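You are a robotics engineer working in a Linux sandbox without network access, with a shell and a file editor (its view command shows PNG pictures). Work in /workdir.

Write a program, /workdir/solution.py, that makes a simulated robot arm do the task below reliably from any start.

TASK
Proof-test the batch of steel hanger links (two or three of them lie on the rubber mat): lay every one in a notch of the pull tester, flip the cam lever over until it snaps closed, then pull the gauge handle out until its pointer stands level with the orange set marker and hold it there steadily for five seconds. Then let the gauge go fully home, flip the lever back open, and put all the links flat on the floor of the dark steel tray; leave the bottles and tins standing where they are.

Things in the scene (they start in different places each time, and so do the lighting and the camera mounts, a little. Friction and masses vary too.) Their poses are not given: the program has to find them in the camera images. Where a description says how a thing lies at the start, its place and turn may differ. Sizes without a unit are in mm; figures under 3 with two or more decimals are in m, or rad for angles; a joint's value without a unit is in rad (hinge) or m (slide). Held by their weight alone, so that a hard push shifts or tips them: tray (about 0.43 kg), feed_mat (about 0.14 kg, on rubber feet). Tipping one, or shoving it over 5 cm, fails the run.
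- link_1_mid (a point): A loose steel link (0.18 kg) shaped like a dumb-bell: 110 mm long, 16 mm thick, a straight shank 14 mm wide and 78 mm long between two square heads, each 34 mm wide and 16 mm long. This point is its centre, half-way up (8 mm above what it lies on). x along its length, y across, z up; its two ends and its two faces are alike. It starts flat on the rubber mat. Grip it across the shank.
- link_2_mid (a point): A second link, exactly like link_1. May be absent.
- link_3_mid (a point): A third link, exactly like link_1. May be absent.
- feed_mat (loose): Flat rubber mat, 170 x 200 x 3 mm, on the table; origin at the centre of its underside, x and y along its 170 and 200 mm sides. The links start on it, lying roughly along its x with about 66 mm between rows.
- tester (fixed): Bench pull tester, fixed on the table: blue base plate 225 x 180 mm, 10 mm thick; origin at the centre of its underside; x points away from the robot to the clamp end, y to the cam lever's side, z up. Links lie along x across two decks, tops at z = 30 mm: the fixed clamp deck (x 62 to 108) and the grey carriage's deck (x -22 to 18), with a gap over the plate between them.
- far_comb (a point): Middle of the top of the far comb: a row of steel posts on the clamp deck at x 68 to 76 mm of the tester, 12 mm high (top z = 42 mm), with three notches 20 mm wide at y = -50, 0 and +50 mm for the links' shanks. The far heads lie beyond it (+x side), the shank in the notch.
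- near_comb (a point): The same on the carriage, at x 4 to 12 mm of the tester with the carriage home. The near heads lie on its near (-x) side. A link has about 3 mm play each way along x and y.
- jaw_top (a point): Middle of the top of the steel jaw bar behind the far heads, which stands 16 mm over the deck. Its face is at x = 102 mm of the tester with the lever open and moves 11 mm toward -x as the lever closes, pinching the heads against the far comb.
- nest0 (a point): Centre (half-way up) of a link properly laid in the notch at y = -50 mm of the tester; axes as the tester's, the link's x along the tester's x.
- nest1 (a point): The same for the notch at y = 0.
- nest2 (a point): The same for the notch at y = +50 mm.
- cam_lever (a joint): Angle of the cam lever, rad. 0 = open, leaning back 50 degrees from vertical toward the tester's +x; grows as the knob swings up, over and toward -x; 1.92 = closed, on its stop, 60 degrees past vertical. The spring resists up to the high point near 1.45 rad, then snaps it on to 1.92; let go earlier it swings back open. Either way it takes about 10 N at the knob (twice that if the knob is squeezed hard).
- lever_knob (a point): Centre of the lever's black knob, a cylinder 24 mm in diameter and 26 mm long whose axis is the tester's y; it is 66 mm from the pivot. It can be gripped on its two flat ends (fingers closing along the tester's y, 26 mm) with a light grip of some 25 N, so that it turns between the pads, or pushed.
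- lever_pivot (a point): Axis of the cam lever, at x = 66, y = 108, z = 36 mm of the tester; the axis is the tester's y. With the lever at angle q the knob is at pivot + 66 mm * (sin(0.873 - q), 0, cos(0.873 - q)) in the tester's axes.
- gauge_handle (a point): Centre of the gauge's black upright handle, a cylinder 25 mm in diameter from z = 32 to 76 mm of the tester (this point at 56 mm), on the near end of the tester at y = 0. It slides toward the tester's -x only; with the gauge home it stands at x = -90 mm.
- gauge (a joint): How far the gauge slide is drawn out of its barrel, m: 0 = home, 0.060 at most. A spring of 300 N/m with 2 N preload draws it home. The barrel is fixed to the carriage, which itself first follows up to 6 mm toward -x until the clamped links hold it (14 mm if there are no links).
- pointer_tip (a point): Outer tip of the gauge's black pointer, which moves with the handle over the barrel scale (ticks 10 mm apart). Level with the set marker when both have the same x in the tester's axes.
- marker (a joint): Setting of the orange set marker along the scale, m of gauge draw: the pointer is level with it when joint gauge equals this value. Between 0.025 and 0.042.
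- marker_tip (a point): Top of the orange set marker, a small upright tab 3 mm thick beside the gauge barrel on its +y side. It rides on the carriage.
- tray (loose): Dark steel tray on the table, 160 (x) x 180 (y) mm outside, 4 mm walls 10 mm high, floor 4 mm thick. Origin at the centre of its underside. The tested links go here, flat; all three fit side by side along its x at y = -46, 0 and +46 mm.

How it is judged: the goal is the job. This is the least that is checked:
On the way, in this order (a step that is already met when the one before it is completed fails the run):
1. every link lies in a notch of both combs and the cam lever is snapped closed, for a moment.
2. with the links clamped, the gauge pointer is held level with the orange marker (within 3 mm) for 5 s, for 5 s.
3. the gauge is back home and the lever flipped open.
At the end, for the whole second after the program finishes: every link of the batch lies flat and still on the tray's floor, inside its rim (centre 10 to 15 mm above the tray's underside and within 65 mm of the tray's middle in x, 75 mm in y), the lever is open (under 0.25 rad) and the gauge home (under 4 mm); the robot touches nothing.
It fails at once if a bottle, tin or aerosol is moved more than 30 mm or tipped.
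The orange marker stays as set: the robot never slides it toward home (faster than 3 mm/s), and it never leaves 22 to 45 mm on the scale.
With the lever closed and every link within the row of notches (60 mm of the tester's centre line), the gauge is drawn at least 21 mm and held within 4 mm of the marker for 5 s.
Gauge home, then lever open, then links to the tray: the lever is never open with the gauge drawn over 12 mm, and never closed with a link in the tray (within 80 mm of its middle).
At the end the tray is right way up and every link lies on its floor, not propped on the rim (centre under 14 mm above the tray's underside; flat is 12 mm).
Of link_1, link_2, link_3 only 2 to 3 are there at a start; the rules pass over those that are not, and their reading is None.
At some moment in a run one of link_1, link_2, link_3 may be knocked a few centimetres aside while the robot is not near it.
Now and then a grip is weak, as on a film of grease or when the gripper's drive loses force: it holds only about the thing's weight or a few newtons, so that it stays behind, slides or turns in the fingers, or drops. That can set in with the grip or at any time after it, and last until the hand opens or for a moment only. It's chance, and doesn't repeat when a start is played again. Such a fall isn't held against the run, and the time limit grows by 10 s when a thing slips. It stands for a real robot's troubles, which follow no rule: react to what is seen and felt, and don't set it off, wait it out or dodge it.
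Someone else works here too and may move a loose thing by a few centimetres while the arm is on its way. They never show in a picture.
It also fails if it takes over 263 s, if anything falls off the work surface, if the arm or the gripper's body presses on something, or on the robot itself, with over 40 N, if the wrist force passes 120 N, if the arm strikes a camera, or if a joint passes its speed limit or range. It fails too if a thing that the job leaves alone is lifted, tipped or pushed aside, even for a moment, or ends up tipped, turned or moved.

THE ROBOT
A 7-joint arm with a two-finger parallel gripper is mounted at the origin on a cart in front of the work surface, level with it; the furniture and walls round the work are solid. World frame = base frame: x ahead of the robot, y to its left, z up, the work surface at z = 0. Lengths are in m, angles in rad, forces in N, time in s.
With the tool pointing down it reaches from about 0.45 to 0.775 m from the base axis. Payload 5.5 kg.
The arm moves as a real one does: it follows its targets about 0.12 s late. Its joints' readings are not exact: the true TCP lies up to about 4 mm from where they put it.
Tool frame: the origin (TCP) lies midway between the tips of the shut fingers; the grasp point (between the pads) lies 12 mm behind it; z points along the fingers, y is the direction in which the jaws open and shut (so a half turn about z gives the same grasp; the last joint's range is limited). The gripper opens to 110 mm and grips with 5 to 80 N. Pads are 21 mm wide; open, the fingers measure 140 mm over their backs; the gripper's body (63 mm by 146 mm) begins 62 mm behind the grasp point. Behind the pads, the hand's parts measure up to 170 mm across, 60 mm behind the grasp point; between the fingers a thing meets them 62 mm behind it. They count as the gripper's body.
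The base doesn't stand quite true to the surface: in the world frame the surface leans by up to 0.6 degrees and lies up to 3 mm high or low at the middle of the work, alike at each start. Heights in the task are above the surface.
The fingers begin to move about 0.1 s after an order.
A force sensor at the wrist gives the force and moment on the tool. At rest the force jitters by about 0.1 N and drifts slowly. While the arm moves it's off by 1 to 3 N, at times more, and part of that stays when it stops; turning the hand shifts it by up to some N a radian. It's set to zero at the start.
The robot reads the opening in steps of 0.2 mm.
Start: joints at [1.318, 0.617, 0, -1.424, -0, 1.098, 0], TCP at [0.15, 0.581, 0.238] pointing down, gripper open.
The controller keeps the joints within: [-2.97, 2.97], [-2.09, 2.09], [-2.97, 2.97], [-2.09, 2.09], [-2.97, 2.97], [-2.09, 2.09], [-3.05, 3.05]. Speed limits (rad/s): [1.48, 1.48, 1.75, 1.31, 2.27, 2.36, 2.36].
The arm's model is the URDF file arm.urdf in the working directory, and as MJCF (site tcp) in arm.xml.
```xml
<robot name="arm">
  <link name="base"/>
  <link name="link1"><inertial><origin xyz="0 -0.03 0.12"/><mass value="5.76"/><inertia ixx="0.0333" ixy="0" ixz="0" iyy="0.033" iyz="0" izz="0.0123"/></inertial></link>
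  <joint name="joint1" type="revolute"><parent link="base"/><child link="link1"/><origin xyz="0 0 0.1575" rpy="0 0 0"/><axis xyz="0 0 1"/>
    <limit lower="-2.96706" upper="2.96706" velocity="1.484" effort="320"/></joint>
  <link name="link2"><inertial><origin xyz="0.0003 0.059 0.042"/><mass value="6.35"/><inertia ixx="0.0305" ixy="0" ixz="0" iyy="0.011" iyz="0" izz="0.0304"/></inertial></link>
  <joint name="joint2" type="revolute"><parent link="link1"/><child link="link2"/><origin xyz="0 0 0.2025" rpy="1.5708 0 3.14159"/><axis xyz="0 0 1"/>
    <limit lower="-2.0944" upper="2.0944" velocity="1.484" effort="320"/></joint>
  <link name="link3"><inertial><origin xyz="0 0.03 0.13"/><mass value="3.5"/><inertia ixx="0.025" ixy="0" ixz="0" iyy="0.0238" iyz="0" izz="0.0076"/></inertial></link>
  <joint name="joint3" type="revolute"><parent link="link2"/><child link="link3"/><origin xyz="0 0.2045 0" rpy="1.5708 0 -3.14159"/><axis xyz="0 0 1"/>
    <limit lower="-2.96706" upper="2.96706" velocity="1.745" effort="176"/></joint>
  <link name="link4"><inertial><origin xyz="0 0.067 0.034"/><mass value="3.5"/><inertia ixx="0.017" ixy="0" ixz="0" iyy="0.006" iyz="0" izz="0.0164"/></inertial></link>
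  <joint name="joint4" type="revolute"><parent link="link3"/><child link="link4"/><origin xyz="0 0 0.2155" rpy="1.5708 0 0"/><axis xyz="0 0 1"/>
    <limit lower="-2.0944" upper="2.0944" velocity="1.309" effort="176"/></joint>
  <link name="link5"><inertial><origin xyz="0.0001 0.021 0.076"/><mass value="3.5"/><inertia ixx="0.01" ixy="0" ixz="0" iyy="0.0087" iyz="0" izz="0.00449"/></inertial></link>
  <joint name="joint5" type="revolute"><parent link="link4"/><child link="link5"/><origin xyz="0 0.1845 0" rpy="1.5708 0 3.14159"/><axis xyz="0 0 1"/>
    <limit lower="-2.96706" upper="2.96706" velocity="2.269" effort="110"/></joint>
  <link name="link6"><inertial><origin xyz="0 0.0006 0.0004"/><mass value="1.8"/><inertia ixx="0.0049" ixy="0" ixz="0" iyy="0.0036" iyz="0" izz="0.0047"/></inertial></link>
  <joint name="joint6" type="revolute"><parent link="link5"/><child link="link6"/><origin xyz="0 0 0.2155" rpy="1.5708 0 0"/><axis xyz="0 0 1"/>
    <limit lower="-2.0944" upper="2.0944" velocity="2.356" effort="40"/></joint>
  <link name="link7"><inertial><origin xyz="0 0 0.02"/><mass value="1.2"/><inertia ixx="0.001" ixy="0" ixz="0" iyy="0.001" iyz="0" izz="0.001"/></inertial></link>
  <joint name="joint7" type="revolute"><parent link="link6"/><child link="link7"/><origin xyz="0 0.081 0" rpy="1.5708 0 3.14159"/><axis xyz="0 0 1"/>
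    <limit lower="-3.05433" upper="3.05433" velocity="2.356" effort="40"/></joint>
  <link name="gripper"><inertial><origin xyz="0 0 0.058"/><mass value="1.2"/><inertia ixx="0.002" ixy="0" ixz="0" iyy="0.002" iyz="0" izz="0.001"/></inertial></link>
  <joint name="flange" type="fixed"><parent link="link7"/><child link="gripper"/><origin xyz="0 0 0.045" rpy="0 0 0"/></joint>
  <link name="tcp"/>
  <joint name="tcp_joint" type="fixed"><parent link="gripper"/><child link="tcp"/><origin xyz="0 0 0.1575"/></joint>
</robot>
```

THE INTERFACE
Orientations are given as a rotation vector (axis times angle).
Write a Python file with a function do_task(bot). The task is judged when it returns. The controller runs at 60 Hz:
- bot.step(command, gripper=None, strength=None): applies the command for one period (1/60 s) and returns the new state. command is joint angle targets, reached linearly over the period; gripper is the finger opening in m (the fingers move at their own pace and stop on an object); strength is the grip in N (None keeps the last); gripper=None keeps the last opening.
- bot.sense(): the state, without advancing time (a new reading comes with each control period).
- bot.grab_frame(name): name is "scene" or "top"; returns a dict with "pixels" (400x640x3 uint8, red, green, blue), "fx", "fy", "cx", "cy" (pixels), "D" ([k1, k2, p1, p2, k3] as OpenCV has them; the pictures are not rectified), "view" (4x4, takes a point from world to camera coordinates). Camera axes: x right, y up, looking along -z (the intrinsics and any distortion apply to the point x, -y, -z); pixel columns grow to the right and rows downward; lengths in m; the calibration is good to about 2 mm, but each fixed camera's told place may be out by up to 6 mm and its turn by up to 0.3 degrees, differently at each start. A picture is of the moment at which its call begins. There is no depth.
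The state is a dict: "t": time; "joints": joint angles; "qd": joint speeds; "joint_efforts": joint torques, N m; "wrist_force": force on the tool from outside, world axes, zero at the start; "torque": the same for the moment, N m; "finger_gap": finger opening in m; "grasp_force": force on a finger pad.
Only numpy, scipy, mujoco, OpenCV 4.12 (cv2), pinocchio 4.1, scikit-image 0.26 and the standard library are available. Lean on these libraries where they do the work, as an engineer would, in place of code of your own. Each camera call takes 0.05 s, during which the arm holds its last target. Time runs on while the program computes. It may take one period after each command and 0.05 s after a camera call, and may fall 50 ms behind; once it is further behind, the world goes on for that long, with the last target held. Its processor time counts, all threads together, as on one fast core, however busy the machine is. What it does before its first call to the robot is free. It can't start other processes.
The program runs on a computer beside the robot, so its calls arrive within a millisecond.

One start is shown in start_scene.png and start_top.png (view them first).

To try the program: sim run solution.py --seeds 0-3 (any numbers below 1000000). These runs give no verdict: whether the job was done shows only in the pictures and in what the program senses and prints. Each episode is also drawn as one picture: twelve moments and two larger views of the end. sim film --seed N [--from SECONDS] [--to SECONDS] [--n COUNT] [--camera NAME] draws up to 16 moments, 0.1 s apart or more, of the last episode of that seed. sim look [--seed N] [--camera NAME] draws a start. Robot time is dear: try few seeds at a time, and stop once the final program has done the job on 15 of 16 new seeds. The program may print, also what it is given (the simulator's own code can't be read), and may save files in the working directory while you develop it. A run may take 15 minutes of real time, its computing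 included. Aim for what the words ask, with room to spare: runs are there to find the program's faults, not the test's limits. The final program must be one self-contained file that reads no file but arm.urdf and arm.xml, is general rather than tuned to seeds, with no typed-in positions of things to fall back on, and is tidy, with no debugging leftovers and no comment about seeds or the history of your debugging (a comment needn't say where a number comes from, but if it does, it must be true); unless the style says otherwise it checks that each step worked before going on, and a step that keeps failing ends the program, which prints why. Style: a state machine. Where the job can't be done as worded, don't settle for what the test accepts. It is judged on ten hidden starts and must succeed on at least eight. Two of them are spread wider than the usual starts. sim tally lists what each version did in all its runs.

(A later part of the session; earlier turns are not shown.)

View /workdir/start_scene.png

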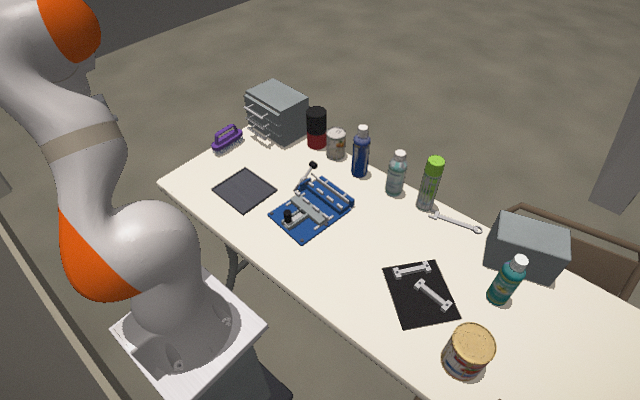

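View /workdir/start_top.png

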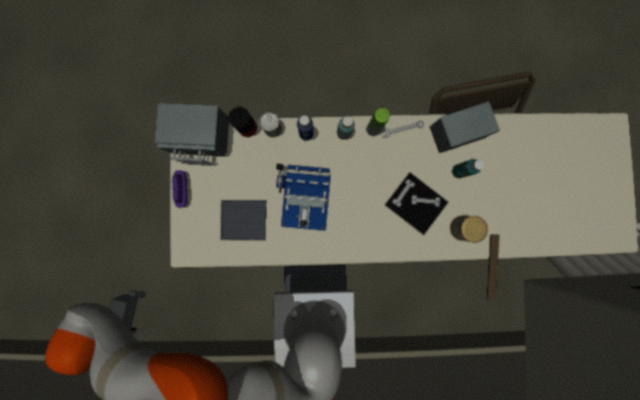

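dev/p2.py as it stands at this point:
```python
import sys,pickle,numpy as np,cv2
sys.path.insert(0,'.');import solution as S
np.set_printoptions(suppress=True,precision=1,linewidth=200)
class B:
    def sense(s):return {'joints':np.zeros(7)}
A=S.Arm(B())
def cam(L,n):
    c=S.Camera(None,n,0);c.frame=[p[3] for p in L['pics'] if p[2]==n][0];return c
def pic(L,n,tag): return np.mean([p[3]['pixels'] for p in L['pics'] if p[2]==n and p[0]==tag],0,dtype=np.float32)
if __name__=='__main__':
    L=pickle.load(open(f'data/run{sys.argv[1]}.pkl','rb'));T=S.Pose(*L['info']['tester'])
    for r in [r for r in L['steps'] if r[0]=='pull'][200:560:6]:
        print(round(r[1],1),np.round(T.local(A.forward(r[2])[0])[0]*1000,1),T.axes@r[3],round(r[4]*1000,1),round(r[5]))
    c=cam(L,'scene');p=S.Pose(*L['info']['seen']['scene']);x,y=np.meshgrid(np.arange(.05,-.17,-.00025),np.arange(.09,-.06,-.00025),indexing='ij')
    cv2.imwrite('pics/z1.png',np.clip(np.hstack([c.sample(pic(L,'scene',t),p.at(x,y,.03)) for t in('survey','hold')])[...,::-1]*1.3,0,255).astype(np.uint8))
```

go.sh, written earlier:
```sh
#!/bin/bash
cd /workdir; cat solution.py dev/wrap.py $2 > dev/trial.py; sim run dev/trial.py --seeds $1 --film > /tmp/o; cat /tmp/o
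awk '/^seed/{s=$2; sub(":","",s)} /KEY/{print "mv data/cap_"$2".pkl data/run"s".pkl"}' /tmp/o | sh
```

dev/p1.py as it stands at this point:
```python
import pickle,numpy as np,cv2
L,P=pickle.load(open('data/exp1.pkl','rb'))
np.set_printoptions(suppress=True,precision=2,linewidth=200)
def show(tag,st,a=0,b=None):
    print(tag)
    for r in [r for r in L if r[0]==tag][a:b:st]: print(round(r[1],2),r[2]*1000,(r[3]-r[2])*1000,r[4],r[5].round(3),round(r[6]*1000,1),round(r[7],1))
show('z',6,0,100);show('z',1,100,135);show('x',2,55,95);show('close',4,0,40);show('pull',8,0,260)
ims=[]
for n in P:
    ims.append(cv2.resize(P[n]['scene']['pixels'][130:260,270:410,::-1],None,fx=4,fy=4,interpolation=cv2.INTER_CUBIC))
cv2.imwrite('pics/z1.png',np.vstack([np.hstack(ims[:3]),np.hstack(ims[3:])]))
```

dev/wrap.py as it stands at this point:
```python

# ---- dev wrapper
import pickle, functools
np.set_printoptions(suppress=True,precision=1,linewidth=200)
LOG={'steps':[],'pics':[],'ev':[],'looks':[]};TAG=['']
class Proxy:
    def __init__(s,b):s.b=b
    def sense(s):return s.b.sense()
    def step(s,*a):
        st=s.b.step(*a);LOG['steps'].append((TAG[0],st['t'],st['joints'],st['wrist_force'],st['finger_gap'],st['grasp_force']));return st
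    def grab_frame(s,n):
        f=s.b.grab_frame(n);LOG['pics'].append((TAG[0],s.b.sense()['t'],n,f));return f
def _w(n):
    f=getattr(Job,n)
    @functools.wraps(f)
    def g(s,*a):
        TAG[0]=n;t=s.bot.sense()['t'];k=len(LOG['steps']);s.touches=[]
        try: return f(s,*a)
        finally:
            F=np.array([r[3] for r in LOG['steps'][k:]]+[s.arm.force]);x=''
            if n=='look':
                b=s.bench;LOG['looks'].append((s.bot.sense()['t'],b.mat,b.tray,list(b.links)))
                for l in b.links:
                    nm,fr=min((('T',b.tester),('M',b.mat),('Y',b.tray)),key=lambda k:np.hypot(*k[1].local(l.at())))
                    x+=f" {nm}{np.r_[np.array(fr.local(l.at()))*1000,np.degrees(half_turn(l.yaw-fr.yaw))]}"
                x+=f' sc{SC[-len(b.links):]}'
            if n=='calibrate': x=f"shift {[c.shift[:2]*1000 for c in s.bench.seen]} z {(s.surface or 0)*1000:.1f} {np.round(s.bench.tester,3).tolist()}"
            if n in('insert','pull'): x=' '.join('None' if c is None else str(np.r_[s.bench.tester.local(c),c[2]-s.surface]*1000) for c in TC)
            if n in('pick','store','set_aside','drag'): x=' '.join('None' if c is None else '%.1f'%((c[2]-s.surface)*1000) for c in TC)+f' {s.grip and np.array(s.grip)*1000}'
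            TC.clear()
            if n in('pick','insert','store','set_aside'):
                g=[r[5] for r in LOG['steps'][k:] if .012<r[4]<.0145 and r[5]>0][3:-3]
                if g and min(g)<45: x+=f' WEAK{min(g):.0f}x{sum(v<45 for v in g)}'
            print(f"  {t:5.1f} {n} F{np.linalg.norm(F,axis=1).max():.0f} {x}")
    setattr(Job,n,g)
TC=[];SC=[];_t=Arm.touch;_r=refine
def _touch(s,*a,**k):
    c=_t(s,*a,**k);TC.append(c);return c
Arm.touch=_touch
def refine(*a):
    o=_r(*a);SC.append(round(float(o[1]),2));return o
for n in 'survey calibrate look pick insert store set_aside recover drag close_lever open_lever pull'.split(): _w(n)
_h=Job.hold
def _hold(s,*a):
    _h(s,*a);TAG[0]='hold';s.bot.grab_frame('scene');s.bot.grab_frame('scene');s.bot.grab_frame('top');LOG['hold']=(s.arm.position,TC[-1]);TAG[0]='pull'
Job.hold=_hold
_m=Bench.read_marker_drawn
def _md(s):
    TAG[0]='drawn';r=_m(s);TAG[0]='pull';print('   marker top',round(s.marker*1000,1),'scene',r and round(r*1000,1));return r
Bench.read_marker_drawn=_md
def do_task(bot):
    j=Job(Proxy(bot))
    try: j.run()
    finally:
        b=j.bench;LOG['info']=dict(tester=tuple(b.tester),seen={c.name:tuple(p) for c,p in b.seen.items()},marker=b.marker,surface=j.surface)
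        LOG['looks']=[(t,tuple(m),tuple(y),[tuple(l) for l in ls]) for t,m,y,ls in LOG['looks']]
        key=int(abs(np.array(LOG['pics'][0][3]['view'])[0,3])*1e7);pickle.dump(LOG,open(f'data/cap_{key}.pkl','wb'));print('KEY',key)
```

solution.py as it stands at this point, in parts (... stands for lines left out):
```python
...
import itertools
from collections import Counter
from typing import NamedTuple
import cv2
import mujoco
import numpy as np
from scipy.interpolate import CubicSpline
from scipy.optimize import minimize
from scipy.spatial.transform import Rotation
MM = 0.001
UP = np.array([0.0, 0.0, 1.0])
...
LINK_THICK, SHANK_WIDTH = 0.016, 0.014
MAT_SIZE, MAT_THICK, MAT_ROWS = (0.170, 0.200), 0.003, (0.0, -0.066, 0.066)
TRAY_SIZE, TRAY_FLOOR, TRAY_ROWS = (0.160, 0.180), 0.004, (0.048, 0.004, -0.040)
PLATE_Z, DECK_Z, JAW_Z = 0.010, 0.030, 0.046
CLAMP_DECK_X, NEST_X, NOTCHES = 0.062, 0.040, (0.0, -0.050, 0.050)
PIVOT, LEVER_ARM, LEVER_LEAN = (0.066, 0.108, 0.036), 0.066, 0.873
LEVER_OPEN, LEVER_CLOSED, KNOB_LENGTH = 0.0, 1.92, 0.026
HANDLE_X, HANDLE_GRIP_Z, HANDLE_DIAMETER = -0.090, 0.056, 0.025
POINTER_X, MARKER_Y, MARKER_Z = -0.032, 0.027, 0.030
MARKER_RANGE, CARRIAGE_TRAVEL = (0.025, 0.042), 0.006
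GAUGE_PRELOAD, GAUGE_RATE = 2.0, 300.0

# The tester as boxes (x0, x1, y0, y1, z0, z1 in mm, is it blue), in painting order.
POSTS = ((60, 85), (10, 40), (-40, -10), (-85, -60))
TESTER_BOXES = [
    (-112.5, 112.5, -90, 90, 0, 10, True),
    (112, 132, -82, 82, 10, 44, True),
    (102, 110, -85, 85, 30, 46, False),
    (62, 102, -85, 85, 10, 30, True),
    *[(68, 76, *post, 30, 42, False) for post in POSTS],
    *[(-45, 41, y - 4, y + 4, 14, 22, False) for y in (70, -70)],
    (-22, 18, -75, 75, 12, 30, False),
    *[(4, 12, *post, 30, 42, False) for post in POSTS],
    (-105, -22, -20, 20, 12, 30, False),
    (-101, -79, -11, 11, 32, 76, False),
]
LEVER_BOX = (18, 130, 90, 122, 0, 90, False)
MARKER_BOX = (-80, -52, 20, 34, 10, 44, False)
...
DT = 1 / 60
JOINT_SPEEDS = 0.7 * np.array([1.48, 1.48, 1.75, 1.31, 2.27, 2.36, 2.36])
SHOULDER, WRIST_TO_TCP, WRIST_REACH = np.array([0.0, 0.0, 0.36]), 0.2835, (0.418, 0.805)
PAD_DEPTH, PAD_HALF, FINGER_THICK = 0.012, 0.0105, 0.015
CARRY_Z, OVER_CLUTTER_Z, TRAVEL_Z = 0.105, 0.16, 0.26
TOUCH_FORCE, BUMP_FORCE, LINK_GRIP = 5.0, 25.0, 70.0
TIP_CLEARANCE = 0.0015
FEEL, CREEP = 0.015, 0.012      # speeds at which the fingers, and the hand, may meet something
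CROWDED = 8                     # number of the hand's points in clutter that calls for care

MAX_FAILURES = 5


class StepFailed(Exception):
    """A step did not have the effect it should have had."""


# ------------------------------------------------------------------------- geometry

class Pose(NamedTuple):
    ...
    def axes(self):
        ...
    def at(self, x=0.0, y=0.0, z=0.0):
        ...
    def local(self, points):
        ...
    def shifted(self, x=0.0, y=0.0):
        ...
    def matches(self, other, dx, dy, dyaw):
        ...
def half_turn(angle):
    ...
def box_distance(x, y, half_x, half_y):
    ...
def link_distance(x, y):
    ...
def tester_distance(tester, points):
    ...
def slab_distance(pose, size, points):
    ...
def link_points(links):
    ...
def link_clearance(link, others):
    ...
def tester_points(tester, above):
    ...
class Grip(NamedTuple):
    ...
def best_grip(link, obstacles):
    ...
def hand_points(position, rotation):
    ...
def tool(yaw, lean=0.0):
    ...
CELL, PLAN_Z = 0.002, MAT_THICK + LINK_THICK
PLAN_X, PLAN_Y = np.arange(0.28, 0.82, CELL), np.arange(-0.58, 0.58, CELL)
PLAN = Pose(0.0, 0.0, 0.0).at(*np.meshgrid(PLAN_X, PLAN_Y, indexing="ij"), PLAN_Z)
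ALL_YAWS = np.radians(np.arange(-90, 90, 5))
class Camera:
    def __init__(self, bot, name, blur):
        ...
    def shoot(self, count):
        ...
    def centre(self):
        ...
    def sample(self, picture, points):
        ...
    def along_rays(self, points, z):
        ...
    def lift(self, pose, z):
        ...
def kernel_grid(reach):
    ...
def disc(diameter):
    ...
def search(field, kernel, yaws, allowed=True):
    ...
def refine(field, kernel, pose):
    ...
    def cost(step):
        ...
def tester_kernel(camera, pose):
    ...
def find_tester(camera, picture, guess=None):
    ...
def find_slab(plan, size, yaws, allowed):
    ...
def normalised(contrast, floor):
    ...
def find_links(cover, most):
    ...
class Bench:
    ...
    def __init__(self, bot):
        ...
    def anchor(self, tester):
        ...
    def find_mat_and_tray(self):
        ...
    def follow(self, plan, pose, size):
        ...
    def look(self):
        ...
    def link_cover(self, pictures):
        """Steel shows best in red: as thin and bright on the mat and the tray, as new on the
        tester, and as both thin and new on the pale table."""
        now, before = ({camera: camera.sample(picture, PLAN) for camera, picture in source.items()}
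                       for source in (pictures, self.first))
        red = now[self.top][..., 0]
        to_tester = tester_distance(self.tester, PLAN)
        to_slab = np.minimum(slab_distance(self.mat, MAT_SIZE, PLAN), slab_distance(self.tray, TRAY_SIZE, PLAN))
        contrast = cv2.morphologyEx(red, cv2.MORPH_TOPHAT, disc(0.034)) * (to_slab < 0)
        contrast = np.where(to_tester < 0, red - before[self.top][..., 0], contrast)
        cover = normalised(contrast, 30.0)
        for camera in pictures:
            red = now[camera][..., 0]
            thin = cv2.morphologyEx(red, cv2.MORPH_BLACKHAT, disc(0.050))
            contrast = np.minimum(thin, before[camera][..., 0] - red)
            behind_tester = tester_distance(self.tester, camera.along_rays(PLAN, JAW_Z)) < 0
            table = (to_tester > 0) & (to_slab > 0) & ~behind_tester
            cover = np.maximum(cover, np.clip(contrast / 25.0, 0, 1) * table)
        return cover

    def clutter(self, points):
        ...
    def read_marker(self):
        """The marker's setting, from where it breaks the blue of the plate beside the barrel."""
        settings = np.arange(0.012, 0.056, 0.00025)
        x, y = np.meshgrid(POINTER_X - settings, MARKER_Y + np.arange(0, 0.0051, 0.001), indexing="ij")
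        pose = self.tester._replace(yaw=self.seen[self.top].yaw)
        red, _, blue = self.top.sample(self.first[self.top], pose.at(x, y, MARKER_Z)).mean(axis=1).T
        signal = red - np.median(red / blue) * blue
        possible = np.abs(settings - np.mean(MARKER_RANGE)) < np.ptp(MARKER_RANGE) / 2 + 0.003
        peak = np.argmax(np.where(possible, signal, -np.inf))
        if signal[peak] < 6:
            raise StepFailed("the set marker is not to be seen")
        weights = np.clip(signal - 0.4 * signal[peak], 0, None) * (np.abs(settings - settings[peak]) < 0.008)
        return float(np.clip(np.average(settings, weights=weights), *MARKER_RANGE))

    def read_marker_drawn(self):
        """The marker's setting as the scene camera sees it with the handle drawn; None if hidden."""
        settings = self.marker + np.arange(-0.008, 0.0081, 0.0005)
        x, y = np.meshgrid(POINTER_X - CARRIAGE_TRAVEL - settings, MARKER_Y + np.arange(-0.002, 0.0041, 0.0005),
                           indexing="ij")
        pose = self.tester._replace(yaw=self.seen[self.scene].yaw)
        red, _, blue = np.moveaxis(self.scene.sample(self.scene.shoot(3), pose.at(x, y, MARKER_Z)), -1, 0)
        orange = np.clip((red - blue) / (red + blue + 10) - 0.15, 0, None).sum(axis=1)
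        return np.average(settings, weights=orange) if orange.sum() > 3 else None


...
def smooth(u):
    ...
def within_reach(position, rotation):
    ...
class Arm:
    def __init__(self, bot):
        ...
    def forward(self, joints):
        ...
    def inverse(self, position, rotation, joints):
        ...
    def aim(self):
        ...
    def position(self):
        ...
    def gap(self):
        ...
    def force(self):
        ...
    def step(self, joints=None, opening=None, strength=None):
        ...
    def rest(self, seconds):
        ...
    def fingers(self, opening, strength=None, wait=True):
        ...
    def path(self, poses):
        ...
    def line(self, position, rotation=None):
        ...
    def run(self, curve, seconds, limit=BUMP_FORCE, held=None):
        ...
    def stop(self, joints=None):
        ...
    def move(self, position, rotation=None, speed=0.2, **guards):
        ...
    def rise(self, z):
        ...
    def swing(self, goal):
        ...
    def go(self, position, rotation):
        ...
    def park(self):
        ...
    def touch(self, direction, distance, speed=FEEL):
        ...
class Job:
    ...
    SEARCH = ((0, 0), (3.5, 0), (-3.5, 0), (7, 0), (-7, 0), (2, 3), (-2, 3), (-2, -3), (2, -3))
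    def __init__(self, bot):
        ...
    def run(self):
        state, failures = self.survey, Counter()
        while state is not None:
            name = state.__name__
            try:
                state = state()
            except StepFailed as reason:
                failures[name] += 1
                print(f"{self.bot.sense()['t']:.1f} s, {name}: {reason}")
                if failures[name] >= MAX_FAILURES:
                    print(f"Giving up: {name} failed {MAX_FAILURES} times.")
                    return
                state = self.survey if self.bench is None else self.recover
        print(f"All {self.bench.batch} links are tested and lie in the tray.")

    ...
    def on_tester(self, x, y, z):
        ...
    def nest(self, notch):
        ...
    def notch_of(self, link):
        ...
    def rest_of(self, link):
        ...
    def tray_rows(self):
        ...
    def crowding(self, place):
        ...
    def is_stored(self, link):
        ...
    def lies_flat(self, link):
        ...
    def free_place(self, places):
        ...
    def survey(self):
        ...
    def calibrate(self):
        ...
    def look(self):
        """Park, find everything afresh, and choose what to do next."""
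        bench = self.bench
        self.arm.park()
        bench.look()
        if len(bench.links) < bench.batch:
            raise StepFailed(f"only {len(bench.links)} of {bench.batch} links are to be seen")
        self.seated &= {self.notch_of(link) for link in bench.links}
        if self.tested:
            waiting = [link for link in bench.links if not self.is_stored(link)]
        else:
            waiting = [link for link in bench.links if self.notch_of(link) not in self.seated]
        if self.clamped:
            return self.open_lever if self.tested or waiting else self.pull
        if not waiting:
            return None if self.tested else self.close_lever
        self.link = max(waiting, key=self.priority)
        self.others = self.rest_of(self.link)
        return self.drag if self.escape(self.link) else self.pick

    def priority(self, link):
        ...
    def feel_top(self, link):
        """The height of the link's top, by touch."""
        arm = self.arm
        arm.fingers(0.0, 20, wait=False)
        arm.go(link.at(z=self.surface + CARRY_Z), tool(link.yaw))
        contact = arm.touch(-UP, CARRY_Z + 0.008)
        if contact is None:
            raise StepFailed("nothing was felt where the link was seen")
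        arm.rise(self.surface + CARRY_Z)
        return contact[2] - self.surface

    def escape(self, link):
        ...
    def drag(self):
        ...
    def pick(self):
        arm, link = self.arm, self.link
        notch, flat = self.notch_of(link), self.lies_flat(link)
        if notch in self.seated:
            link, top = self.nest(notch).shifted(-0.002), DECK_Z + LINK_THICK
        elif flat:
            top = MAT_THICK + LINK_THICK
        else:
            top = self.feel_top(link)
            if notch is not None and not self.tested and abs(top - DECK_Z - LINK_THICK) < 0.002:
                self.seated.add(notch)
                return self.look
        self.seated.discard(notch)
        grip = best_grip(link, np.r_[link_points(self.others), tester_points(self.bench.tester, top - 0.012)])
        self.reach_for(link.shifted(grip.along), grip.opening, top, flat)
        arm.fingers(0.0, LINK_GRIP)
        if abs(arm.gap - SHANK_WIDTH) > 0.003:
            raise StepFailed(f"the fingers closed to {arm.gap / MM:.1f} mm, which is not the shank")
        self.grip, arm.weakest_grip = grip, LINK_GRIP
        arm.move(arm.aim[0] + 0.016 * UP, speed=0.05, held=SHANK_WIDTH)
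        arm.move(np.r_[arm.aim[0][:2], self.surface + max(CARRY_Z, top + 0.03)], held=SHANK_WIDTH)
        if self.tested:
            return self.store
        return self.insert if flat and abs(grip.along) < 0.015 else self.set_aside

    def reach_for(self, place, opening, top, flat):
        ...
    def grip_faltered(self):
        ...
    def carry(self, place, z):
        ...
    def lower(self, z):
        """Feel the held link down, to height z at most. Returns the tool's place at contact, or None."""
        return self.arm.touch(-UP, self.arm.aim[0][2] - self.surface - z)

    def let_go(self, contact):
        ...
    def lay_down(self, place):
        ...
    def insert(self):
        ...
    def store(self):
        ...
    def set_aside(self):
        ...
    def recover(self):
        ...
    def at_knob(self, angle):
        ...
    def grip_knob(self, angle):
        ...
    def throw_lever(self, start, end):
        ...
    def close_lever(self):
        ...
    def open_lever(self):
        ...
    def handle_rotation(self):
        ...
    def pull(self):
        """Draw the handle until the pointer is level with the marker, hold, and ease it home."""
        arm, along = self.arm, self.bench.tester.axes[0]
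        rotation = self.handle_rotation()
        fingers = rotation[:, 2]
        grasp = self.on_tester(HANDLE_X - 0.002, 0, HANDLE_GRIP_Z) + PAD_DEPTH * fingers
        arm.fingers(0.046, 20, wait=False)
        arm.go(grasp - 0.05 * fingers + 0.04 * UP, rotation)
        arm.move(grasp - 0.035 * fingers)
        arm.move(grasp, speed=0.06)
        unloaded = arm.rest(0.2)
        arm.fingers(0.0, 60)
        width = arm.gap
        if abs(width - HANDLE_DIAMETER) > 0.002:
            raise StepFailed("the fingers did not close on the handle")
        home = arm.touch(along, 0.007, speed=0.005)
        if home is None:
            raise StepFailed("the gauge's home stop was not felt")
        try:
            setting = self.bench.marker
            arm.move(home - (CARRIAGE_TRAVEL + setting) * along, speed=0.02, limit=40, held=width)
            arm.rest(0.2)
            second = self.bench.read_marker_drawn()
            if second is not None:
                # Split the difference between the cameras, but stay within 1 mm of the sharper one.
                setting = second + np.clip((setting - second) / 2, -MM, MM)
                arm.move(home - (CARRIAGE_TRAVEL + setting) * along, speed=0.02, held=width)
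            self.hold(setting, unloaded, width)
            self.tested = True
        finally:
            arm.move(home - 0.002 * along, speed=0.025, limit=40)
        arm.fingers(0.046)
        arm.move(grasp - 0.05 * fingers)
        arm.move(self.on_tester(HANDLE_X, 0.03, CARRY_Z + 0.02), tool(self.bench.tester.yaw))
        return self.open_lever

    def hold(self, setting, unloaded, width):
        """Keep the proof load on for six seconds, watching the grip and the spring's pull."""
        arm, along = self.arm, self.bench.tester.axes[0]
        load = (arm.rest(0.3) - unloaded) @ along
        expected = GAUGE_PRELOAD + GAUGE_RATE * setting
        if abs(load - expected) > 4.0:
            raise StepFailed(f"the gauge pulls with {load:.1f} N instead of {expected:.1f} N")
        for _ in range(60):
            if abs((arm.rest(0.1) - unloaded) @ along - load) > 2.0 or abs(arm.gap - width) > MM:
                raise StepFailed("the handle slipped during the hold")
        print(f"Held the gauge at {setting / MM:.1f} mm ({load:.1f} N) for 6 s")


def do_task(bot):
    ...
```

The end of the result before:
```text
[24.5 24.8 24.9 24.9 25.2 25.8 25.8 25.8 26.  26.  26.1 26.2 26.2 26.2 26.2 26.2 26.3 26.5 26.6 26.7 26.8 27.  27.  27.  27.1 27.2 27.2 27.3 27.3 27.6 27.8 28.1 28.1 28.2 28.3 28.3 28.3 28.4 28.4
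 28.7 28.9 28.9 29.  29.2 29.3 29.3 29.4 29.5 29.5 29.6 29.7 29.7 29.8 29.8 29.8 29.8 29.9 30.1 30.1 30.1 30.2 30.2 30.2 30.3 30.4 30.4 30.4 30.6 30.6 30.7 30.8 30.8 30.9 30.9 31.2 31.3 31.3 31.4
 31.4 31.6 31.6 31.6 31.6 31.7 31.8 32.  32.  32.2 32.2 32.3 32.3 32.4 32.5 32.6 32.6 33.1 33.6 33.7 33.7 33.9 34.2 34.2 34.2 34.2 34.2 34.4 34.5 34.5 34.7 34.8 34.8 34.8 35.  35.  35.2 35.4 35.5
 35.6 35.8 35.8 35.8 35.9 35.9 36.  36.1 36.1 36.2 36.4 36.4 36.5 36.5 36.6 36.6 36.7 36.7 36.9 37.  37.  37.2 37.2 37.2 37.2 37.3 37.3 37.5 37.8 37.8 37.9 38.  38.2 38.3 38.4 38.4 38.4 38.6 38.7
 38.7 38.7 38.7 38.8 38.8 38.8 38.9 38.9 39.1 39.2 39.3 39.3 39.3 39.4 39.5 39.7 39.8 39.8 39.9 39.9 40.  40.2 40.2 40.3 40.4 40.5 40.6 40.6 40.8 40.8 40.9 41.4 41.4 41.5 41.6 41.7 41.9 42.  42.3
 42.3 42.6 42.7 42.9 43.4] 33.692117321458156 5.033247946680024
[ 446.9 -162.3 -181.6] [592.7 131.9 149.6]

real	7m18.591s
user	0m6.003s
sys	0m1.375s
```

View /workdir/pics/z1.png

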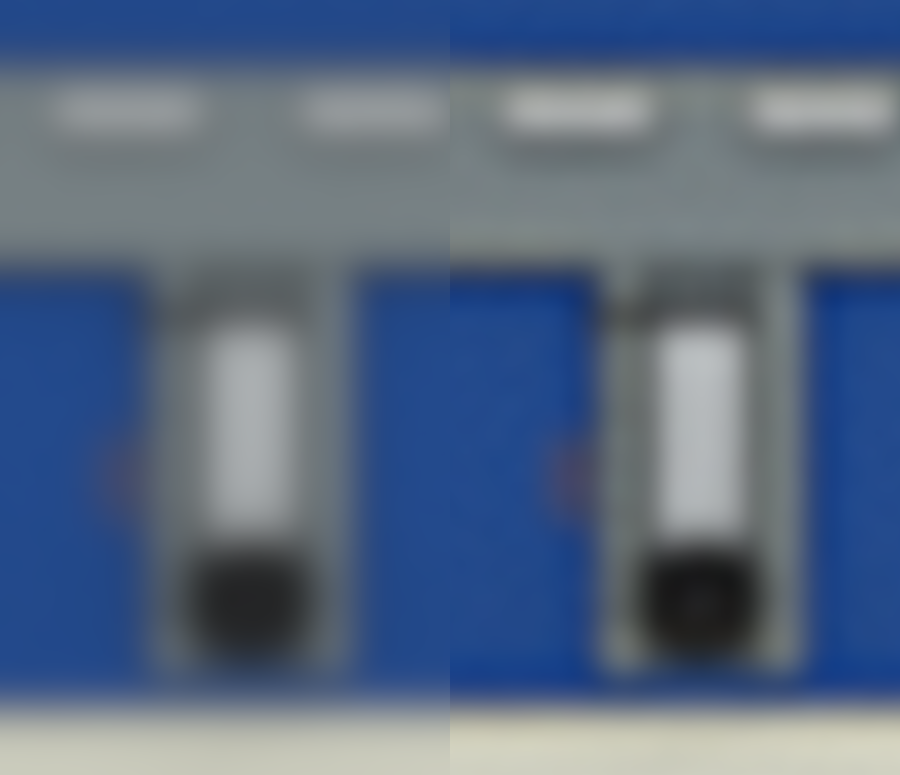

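```bash
cd /workdir; cat > dev/p6.py <<'E'
import sys,glob,re;sys.path.insert(0,'dev')
from p2 import *
ims=[]
for f in sorted(glob.glob('data/run*.pkl'),key=lambda f:int(re.findall(r'\d+',f)[0])):
    if len(sys.argv)>1 and int(f[8:-4])<int(sys.argv[1]):continue
    L=pickle.load(open(f,'rb'))
    if 'hold' not in L: continue
    c=cam(L,'scene');p=S.Pose(*L['info']['seen']['scene']);m=L['info']['marker'];T=S.Pose(*L['info']['tester'])
    disp=T.local(L['hold'][1])[0]-T.local(L['hold'][0])[0]
    P=pic(L,'scene','hold');P0=pic(L,'scene','survey')
    def edge(P,x0,ys,sign):
        xs=x0+np.arange(-.005,.0051,.0002);x,y=np.meshgrid(xs,ys,indexing='ij');v=c.sample(P,p.at(x,y,.03))[...,0].mean(1);g=np.clip(sign*np.gradient(v),0,None)**2
        return np.average(xs,weights=g)
    e0=edge(P0,-.035,np.arange(-.006,.006,.001),-1);e1=edge(P,-.035-disp,np.arange(-.006,.006,.001),-1)
    ys=np.r_[-.06:-.035:.001];c0=edge(P0,-.022,ys,1);c1=edge(P,-.028,ys,1)
    res=[]
    for z,y0,y1 in((.03,.025,.031),(.028,.025,.031),(.026,.025,.031),(.028,.022,.034),(.026,.022,.034),(.024,.022,.034)):
        st=m+np.arange(-.010,.0101,.0005);x,y=np.meshgrid(-.038-st,np.arange(y0,y1+1e-4,.0005),indexing='ij');r,_,b=np.moveaxis(c.sample(P,p.at(x,y,z)),-1,0)
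        o=np.clip((r-b)/(r+b+10)-.15,0,None).sum(1);res.append((np.average(st,weights=o)-m)*1000 if o.sum()>.1 else np.nan)
        if z==.03:mass=o.sum()
    print(f[8:-4],'top %.1f disp-6 %.1f slide-disp %.1f carriage %.1f mass %.1f'%(m*1e3,disp*1e3-6,(e0-e1-disp)*1e3,(c0-c1)*1e3,mass),np.array(res))
    x,y=np.meshgrid(-.032-disp+np.arange(.02,-.02,-.0001),np.arange(.04,-.005,-.0001),indexing='ij')
    im=np.clip(c.sample(P,p.at(x,y,.03))[...,::-1]*1.3,0,255).astype(np.uint8)
    for k in(170,200,230):im[k,::5]=(0,255,0)
    cv2.putText(im,f[8:-4],(5,20),0,.7,(0,0,255),2);ims.append(im)
while len(ims)%4:ims.append(ims[0]*0)
cv2.imwrite('pics/z1.png',np.vstack([np.hstack(ims[i:i+4]) for i in range(0,len(ims),4)]))
E
python dev/p6.py
```

View /workdir/pics/z1.png

```text
0 top 42.0 disp-6 41.3 slide-disp -0.8 carriage 6.3 mass 20.8 [2.9 2.1 1.4 2.6 1.5 0.4]
5 top 30.9 disp-6 30.3 slide-disp 0.0 carriage 6.0 mass 15.2 [ 1.3  0.3 -0.6  0.7 -0.5 -1.8]
6 top 28.1 disp-6 27.5 slide-disp -0.7 carriage 5.9 mass 15.1 [ 0.9 -0.  -0.8  0.5 -0.6 -1.7]
9 top 36.5 disp-6 35.9 slide-disp 0.6 carriage 6.4 mass 0.0 [nan nan nan nan nan nan]
11 top 39.2 disp-6 39.8 slide-disp 3.7 carriage 7.0 mass 22.3 [2.5 2.  1.5 2.8 1.9 0.9]
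106 top 38.0 disp-6 37.3 slide-disp -0.9 carriage 5.6 mass 52.1 [ 2.   1.   0.1  1.3  0.2 -0.9]
123 top 38.4 disp-6 39.1 slide-disp -0.2 carriage 7.1 mass 22.6 [2.4 1.9 1.3 2.6 1.5 0.4]
129 top 27.1 disp-6 26.6 slide-disp 1.2 carriage 6.4 mass 0.0 [nan nan nan nan nan nan]
```

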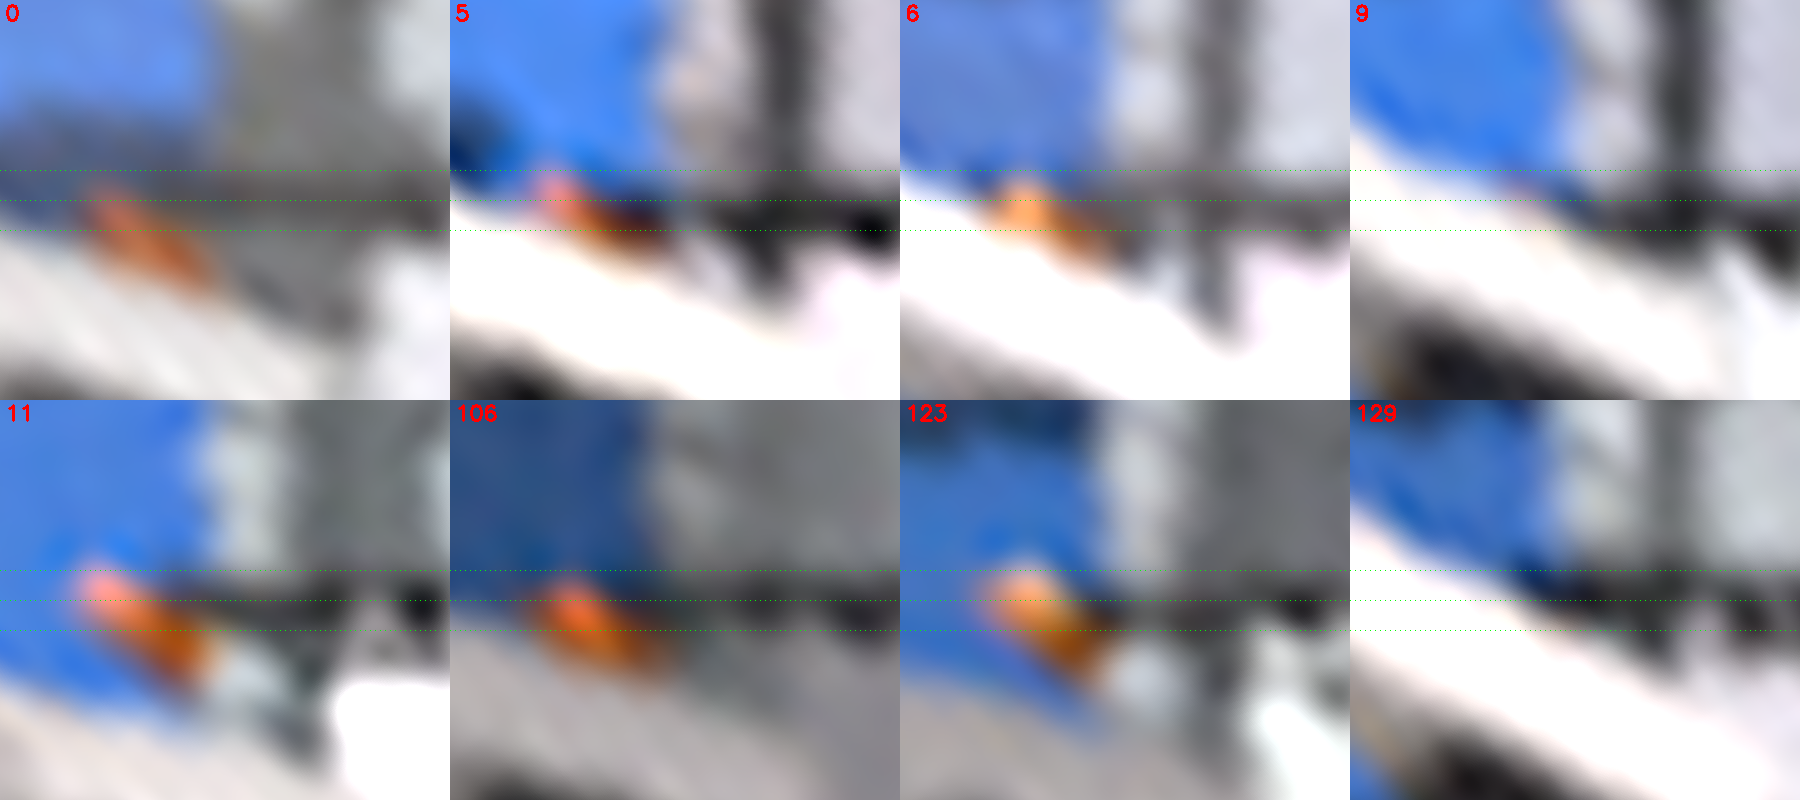

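```bash
cd /workdir; cat > dev/ed.py <<'E'
s=open('solution.py').read()
def rep(a,b,n=1):
    global s
    assert s.count(a)==n,(s.count(a),a)
    s=s.replace(a,b)
def between(a,b,new):
    global s
    i=s.index(a);j=s.index(b,i);s=s[:i]+new+s[j:]
def save(): open('solution.py','w').write(s)
E
python - <<'E'
exec(open('dev/ed.py').read())
rep("POINTER_X, MARKER_Y, MARKER_Z = -0.032, 0.027, 0.030","POINTER_X, MARKER_Y, MARKER_TOP_Z, MARKER_MID_Z = -0.032, 0.027, 0.030, 0.024")
rep("self.first[self.top], pose.at(x, y, MARKER_Z))","self.first[self.top], pose.at(x, y, MARKER_TOP_Z))")
rep("pose.at(x, y, MARKER_Z)","pose.at(x, y, MARKER_MID_Z)")
rep("np.arange(-0.008, 0.0081, 0.0005)","np.arange(-0.010, 0.0101, 0.0005)")
rep("np.arange(-0.002, 0.0041, 0.0005)","np.arange(-0.005, 0.0071, 0.0005)")
rep("if orange.sum() > 3 else","if orange.sum() > 8 else")
rep('''            behind_tester = tester_distance(self.tester, camera.along_rays(PLAN, JAW_Z)) < 0
            table = (to_tester > 0) & (to_slab > 0) & ~behind_tester
            cover = np.maximum(cover, np.clip(contrast / 25.0, 0, 1) * table)
''','''            table = (to_tester > 0) & (to_slab > 0)
            for z in (JAW_Z, 0.06, 0.075):      # the tester's moving parts hide the table behind them
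                table &= tester_distance(self.tester, camera.along_rays(PLAN, z)) > 0.003
            cover = np.maximum(cover, 0.8 * np.clip(contrast / 25.0, 0, 1) * table)
''')
rep("MAX_FAILURES = 5\n",'MAX_FAILURES = 5\nMAX_VISITS = {"pick": 14, "drag": 3, "close_lever": 4, "open_lever": 6}\n')
rep('''        state, failures = self.survey, Counter()
        while state is not None:
            name = state.__name__
''','''        state, visits, failures = self.survey, Counter(), Counter()
        while state is not None:
            name = state.__name__
            visits[name] += 1
            if visits[name] > MAX_VISITS.get(name, np.inf):
                print(f"Giving up: {name} was done {MAX_VISITS[name]} times and the job is no further.")
                return
''')
rep('"""Park, find everything afresh, and choose what to do next."""','"""Park and find everything afresh."""')
rep('''for link in bench.links}
        if self.tested:''','''for link in bench.links}
        return self.decide

    def decide(self):
        """Choose the next piece of work from where the links lie."""
        bench = self.bench
        if self.tested:''')
rep('''                self.seated.add(notch)
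                return self.look''','''                self.seated.add(notch)
                return self.decide''')
rep('''        contact = arm.touch(-UP, CARRY_Z + 0.008)
''','''        if self.notch_of(link) is not None:
            arm.move(link.at(z=self.surface + JAW_Z + LINK_THICK + 0.004))
        contact = self.lower(-0.008)
''')
rep('"""Feel the held link down, to height z at most. Returns the tool\'s place at contact, or None."""','"""Feel down, to height z at most. Returns the tool\'s place at contact, or None."""')
between("            setting = self.bench.marker\n","        arm.fingers(0.046)\n",'''            setting = self.bench.marker
            self.draw(home, setting, width)
            second = self.bench.read_marker_drawn()
            if second is not None:
                # Split the difference between the cameras, but stay within 1 mm of the sharper one.
                setting = second + np.clip((setting - second) / 2, -MM, MM)
            self.draw(home, setting, width)
            self.hold(setting, unloaded, width)
            self.tested = True
        finally:
            if arm.gap > width - 0.004:     # the handle is still between the fingers
                arm.move(home - 0.002 * along, speed=0.025, limit=40)
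''')
rep('''    def hold(self, setting''','''    def draw(self, home, setting, width):
        """Draw the handle on by what the joint readings say is missing for this gauge setting."""
        arm, along = self.arm, self.bench.tester.axes[0]
        missing = CARRIAGE_TRAVEL + setting - (home - arm.position) @ along
        arm.move(arm.aim[0] - missing * along, speed=0.02, limit=40, held=width)
        arm.rest(0.25)

    def hold(self, setting''')
save()
s=open('dev/wrap.py').read()
s=s.replace("LOG['pics'].append((TAG[0],s.b.sense()['t'],n,f));return f","\n        if not(TAG[0]=='look' and LOG['pics'][-1][2]==n and LOG['pics'][-1][0]=='look'):LOG['pics'].append((TAG[0],s.b.sense()['t'],n,f))\n        return f").replace("grab_frame(n);\n","grab_frame(n)\n")
open('dev/wrap.py','w').write(s)
E
cat > dev/drop.py <<'E'

# ---- harness: let go of the link in mid-carry to exercise the recovery
RNG=np.random.default_rng();DROP={'n':0,'at':None,'done':set()}
_c=Job.carry
def _carry(s,place,z):
    DROP['n']+=1;key=(s.tested,len(DROP['done']))
    want=(not s.tested and DROP['n'] in(2,)) or (s.tested and 'u' not in DROP['done'])
    if want and TAG[0]!='set_aside':
        DROP['done'].add('u' if s.tested else 'l');d=np.linalg.norm(place.at()[:2]-s.arm.aim[0][:2])
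        DROP['at']=(place.at()[:2],d*(RNG.uniform(.15,.95) if s.tested else RNG.uniform(.02,.6)))
    return _c(s,place,z)
Job.carry=_carry
_s=Arm.step
def _step(s,joints=None,opening=None,strength=None):
    if DROP['at'] and np.linalg.norm(s.aim[0][:2]-DROP['at'][0])<DROP['at'][1]+.03:
        DROP['at']=None;opening=.03;print('   DROP')
    _s(s,joints,opening,strength)
Arm.step=_step
E
dev/go.sh 7,2,8,121 dev/drop.py
```

```text
seed 7: ran (247.21 s, 13.36 s of it while the program computed)
  peaks (forces smoothed over 0.04 s; joint_speed as a share of its limit): {'wrist_N': 28.11, 'joint_speed': 0.7}; upsets: ['link_2 knocked at 29.2 s']
  printed:
    3 links, marker at 41.1 mm
        0.0 survey F0 
        1.7 calibrate F42 shift [array([-5.3, -0.1]), array([-2.8, -1.3])] z 1.4 [0.538, 0.136, -0.081]
       15.1 look F7  M[-13.7  66.6  -8.9] M[-17.1 -58.2  -7.6] M[11.9  1.1 -5.3] sc[0.91, 0.89, 0.88]
       18.1 pick F33 1.4 [11.4  0.  40. ]
       25.6 insert F35 [39.9 -0.  31.4]
       32.1 look F7  M[-17.1 -58.3  -7.4] T[40.8 -0.1 -0.7] M[-51.4 -14.9  -6.1] sc[0.89, 0.77, 0.73]
       34.9 pick F32 0.8 [ 2.3 12.  24. ]
       DROP
       42.6 insert F16 
    44.9 s, insert: the grip was lost
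       44.9 recover F4 
       45.6 look F7  M[-17.1 -58.   -7.5] T[40.7 -0.  -0.7] T[  16.7 -135.5   17.7] sc[0.89, 0.77, 0.73]
       49.1 pick F27 0.6 [18.  0. 50.] WEAK6x35
    56.4 s, pick: the grip was lost
       56.4 recover F4 
       58.2 look F7  M[-17.1 -59.   -7.4] T[40.8 -0.  -0.7] T[  16.8 -135.6   17.5] sc[0.89, 0.77, 0.73]
       62.7 pick F24 0.6 [18.  0. 50.]
       81.4 insert F34 [ 39.9 -50.   31.3]
       88.2 look F8  T[ 40.4 -50.6  -0.3] T[40.5  0.1 -0.6] T[  16.7 -135.6   17.5] sc[0.78, 0.77, 0.73]
       91.4 pick F42 -0.4 [ 9.  0. 32.] WEAK13x4
      109.0 insert F7 [40.1 50.  55.3]
    112.6 s, insert: the link has shifted in the fingers
      112.6 recover F4 
      113.9 set_aside F9 9.9 None
      122.4 look F5  M[13.9 -1.4 -0.1] T[40.8  0.  -0.7] T[ 40.4 -50.7  -0.2] sc[0.89, 0.77, 0.77]
      126.7 pick F32 0.9 [18.  0. 50.]
      134.4 insert F32 [40.  50.  31.6]
      141.4 look F9  T[ 40.4 -50.6  -0.5] T[40.4 50.7 -1.7] T[40.7  0.1 -0.7] sc[0.77, 0.78, 0.77]
      144.4 close_lever F22 
      152.1 look F8  T[40.6 -0.5 -0.6] T[41.8 50.3 -0.8] T[ 42.1 -50.9  -0.1] sc[0.73, 0.72, 0.71]
       marker top 41.1 scene 40.0
    Held the gauge at 40.6 mm (13.7 N) for 6 s
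      154.6 pull F14 [-88.2  -9.4  48.5]
      173.5 open_lever F14 
      180.8 look F11  T[37.7 50.2 -0.8] T[38.1 -0.3 -0.3] T[ 38.5 -50.8   0.1] sc[0.75, 0.73, 0.69]
      183.7 pick F7 None [ 9.  0. 32.]
       DROP
      189.4 store F12  [ 9.  0. 32.]
    190.1 s, store: the grip was lost
      190.1 recover F3 
      190.8 look F8  T[37.5 50.4 -1.1] T[39.3  1.8 -1.5] T[  8.2 -49.3  -5.7] sc[0.76, 0.73, 0.61]
      193.9 pick F13 53.1 None None
    203.3 s, pick: the fingers closed to 18.7 mm, which is not the shank
      203.3 recover F4 
      205.0 look F7  T[37.4 50.4 -1.1] T[39.2  1.9 -1.8] T[  8.2 -49.2  -5.2] sc[0.77, 0.73, 0.6]
      207.9 pick F13 53.1 None None
    217.3 s, pick: the fingers closed to 18.7 mm, which is not the shank
      217.3 recover F4 
      219.1 look F9  T[37.3 50.4 -0.9] T[39.3  1.8 -1.5] T[  8.3 -49.2  -4.7] sc[0.77, 0.73, 0.61]
      222.1 pick F13 53.1 None None
    231.5 s, pick: the fingers closed to 18.7 mm, which is not the shank
      231.5 recover F4 
      233.2 look F7  T[37.3 50.4 -1.1] T[38.5  2.1 -2.1] T[  8.  -49.4  -4.1] sc[0.77, 0.73, 0.61]
      236.3 pick F13 53.1 None None
    245.8 s, pick: the fingers closed to 18.7 mm, which is not the shank
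    Giving up: pick failed 5 times.
    KEY 364535
seed 2: ran (162.29 s, 9.19 s of it while the program computed)
  peaks (forces smoothed over 0.04 s; joint_speed as a share of its limit): {'wrist_N': 30.83, 'joint_speed': 0.7}; upsets: ['link_3 knocked at 51.5 s']
  printed:
    3 links, marker at 34.9 mm
        0.0 survey F0 
        1.9 calibrate F49 shift [array([-9.2, -0.2]), array([-2.8, -5.8])] z 0.6 [0.557, -0.0, -0.121]
       15.5 look F6  M[ 0.7 71.3 -3.5] M[ 7.5 -1.1 -2.9] M[  6.8 -66.2   8.2] sc[0.91, 0.9, 0.9]
       18.9 pick F26 2.4 [18.  0. 50.]
       26.1 insert F35 [39.9 -0.  31.4]
       31.4 look F7  M[ 7.6 -0.9 -2.8] M[  6.9 -66.    8.5] T[41.7  0.7 -1.7] sc[0.9, 0.89, 0.85]
       34.8 pick F27 1.6 [15.8  0.  50. ]
       DROP
       42.3 insert F15 
    43.8 s, insert: the grip was lost
       43.8 recover F2 
       44.5 look F8  M[ 7.7 -1.1 -2.9] T[41.8  0.7 -1.7] T[  12.9 -138.3    9.3] sc[0.89, 0.85, 0.64]
       48.3 pick F28 2.1 [18.  0. 50.]
       55.7 insert F34 [ 39.9 -50.   31.3]
       61.1 look F6  T[ 41.9 -49.5  -1.4] T[35.7  3.6 -1.1] T[  12.9 -138.3    9.4] sc[0.86, 0.84, 0.64]
       64.6 pick F20 15.5 None
    79.5 s, pick: the hand came down on something beside the link
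       79.5 recover F4 
       81.4 look F6  T[ 41.9 -49.4  -1.5] T[35.6  3.6 -1.2] T[  12.9 -138.3    9.3] sc[0.86, 0.84, 0.64]
       84.7 pick F19 15.5 None
    99.6 s, pick: the hand came down on something beside the link
       99.6 recover F3 
      101.5 look F8  T[ 42.  -49.5  -1.5] T[35.5  3.6 -1.2] T[  13.  -138.3    9.4] sc[0.86, 0.84, 0.64]
      105.2 pick F19 15.5 None
    120.1 s, pick: the hand came down on something beside the link
      120.1 recover F4 
      121.9 look F5  T[ 42.  -49.5  -1.4] T[35.6  3.6 -1.2] T[  13.  -138.3    9.4] sc[0.86, 0.85, 0.64]
      125.6 pick F19 15.5 None
    140.5 s, pick: the hand came down on something beside the link
      140.5 recover F4 
      142.4 look F6  T[ 42.  -49.5  -1.3] T[35.7  3.6 -1.2] T[  13.1 -138.2    9.3] sc[0.86, 0.85, 0.64]
      146.1 pick F19 15.5 None
    160.9 s, pick: the hand came down on something beside the link
    Giving up: pick failed 5 times.
    KEY 35126
seed 8: ran (30.79 s, 5.09 s of it while the program computed)
  peaks (forces smoothed over 0.04 s; joint_speed as a share of its limit): {'wrist_N': 28.47, 'joint_speed': 0.69}; upsets: ['link_2 knocked at 15.1 s']
  printed:
    2 links, marker at 34.0 mm
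        0.0 survey F0 
        1.5 calibrate F43 shift [array([-2.8,  2.5]), array([-12.3,   0.2])] z 0.9 [0.53, 0.007, 0.089]
       15.1 look F6  M[-11.8 -61.7  -5.2] sc[0.41]
    18.2 s, look: only 1 of 2 links are to be seen
       18.2 recover F1 
       18.6 look F2  M[-11.9 -61.9  -5.3] sc[0.41]
    21.0 s, look: only 1 of 2 links are to be seen
       21.0 recover F1 
       21.3 look F1  M[-11.9 -61.7  -5.3] sc[0.42]
    23.8 s, look: only 1 of 2 links are to be seen
       23.8 recover F0 
       24.1 look F2  M[-11.9 -61.9  -5.2] sc[0.42]
    26.8 s, look: only 1 of 2 links are to be seen
       26.8 recover F0 
       27.1 look F1  M[-12.1 -61.6  -5.4] sc[0.42]
    29.5 s, look: only 1 of 2 links are to be seen
    Giving up: look failed 5 times.
    KEY 155431
seed 121: ran (230.98 s, 14.02 s of it while the program computed)
  peaks (forces smoothed over 0.04 s; joint_speed as a share of its limit): {'wrist_N': 32.57, 'joint_speed': 0.69}; upsets: ['tray was moved 15 mm at 16.2 s', 'link_2 knocked at 71.2 s']
  printed:
    3 links, marker at 36.9 mm
        0.0 survey F0 
        1.6 calibrate F41 shift [array([-0.3,  5.8]), array([-5. , -2.8])] z 0.9 [0.554, 0.028, 0.022]
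       15.5 look F5  M[ 8.6 69.5 -2.6] M[-10.3   1.6   3.5] M[ -7.5 -61.8   6. ] sc[0.92, 0.9, 0.89]
       18.7 pick F39 2.1 [16.6  0.  50. ]
       26.2 insert F32 [39.9 -0.  31.5]
       32.2 look F7  M[ 8.5 69.5 -2.6] M[-10.3   1.6   3.6] T[41.2  0.1  0. ] sc[0.92, 0.9, 0.86]
       35.5 pick F44 2.4 [14.1  0.  50. ]
       DROP
       42.9 insert F18 
    43.9 s, insert: the grip was lost
       43.9 recover F2 
       44.6 look F7  M[ 8.7 69.7 -2.3] T[41.2  0.1 -0. ] M[ 25.4 136.7  17.2] sc[0.92, 0.87, 0.66]
       48.1 pick F16 2.5 [16.4  0.  50. ]
       65.9 insert F32 [ 39.9 -50.   34.3]
       70.5 look F7  M[ 8.6 69.6 -2.5] T[41.2  0.  -0.1] T[ 35.3 -51.9  -1.4] sc[0.92, 0.87, 0.86]
       73.9 pick F33 45.7 None
       78.8 pick F35 2.6 [18.  0. 50.] WEAK37x76
       84.8 insert F5 [39.9 50.  31.6] WEAK37x364
       91.8 look F7  T[ 35.7 -51.9  -1.4] T[39.9 50.2 -1.2] T[41.3  0.1 -0.1] sc[0.87, 0.86, 0.86]
       95.1 close_lever F22 
      103.1 look F9  T[37.6 49.6 -0.7] T[37.8  0.2 -0.4] T[ 37.6 -52.2  -1.5] sc[0.82, 0.81, 0.79]
       marker top 36.9 scene 37.2
    Held the gauge at 37.0 mm (13.4 N) for 6 s
      106.0 pull F15 [-89.5  -9.4  48.5]
      127.7 open_lever F15 
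      134.9 look F6  T[36.5  0.1 -1.2] T[ 35.1 -51.8  -1.5] T[35.5 49.9 -0.5] sc[0.83, 0.83, 0.8]
      137.9 pick F7 None [ 9.1  0.  40. ]
       DROP
      144.0 store F18  [ 9.1  0.  40. ]
    144.9 s, store: the grip was lost
      144.9 recover F2 
      145.7 look F7  T[36.5  0.  -0.9] T[35.3 50.1 -0.8] Y[  29.3 -126.8    6.6] sc[0.82, 0.79, 0.72]
      148.8 pick F40 0.9 [12.4  0.  40. ]
      165.8 store F47 6.8 None
      170.5 look F8  Y[ -1.8 -46.2   0. ] T[36.4  0.  -0.8] T[35.3 50.  -0.6] sc[0.9, 0.83, 0.78]
      173.3 pick F6 None [ 9.1  0.  40. ] WEAK6x34
    178.8 s, pick: the grip was lost
      178.8 recover F3 
      180.5 look F6  Y[ -1.9 -46.3   0. ] T[36.5 -0.1 -1.2] T[35.3 50.1 -0.7] sc[0.91, 0.83, 0.79]
      183.8 pick F31 46.0 None [ 9.4  0.  40. ] WEAK8x32
    192.5 s, pick: the grip was lost
      192.5 recover F3 
      194.2 look F6  Y[ -1.9 -46.1  -0.2] T[36.4 -2.  -1.4] T[35.5 49.9 -0.4] sc[0.9, 0.85, 0.81]
      197.6 pick F35 45.8 None [10.9  0.  40. ]
      206.7 store F47 6.5 None
      212.4 look F7  Y[ -2.  -46.6   0.2] Y[-0.2 -2.1  0.7] T[35.1 50.2 -0.8] sc[0.89, 0.88, 0.83]
      215.5 pick F7 None [ 9.  0. 32.]
      221.2 store F39 6.7 None
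      226.9 look F8  Y[-2.  42.6 -0.2] Y[ -2.  -46.5   0.2] Y[-0.2 -2.2  0.9] sc[0.88, 0.89, 0.88]
    All 3 links are tested and lie in the tray.
    KEY 437505
seed 2 drawn, picture: /workdir/pics/film_43_2.png
seed 7 drawn, picture: /workdir/pics/film_43_7.png
seed 8 drawn, picture: /workdir/pics/film_43_8.png
seed 121 drawn, picture: /workdir/pics/film_43_121.png
4 run
```

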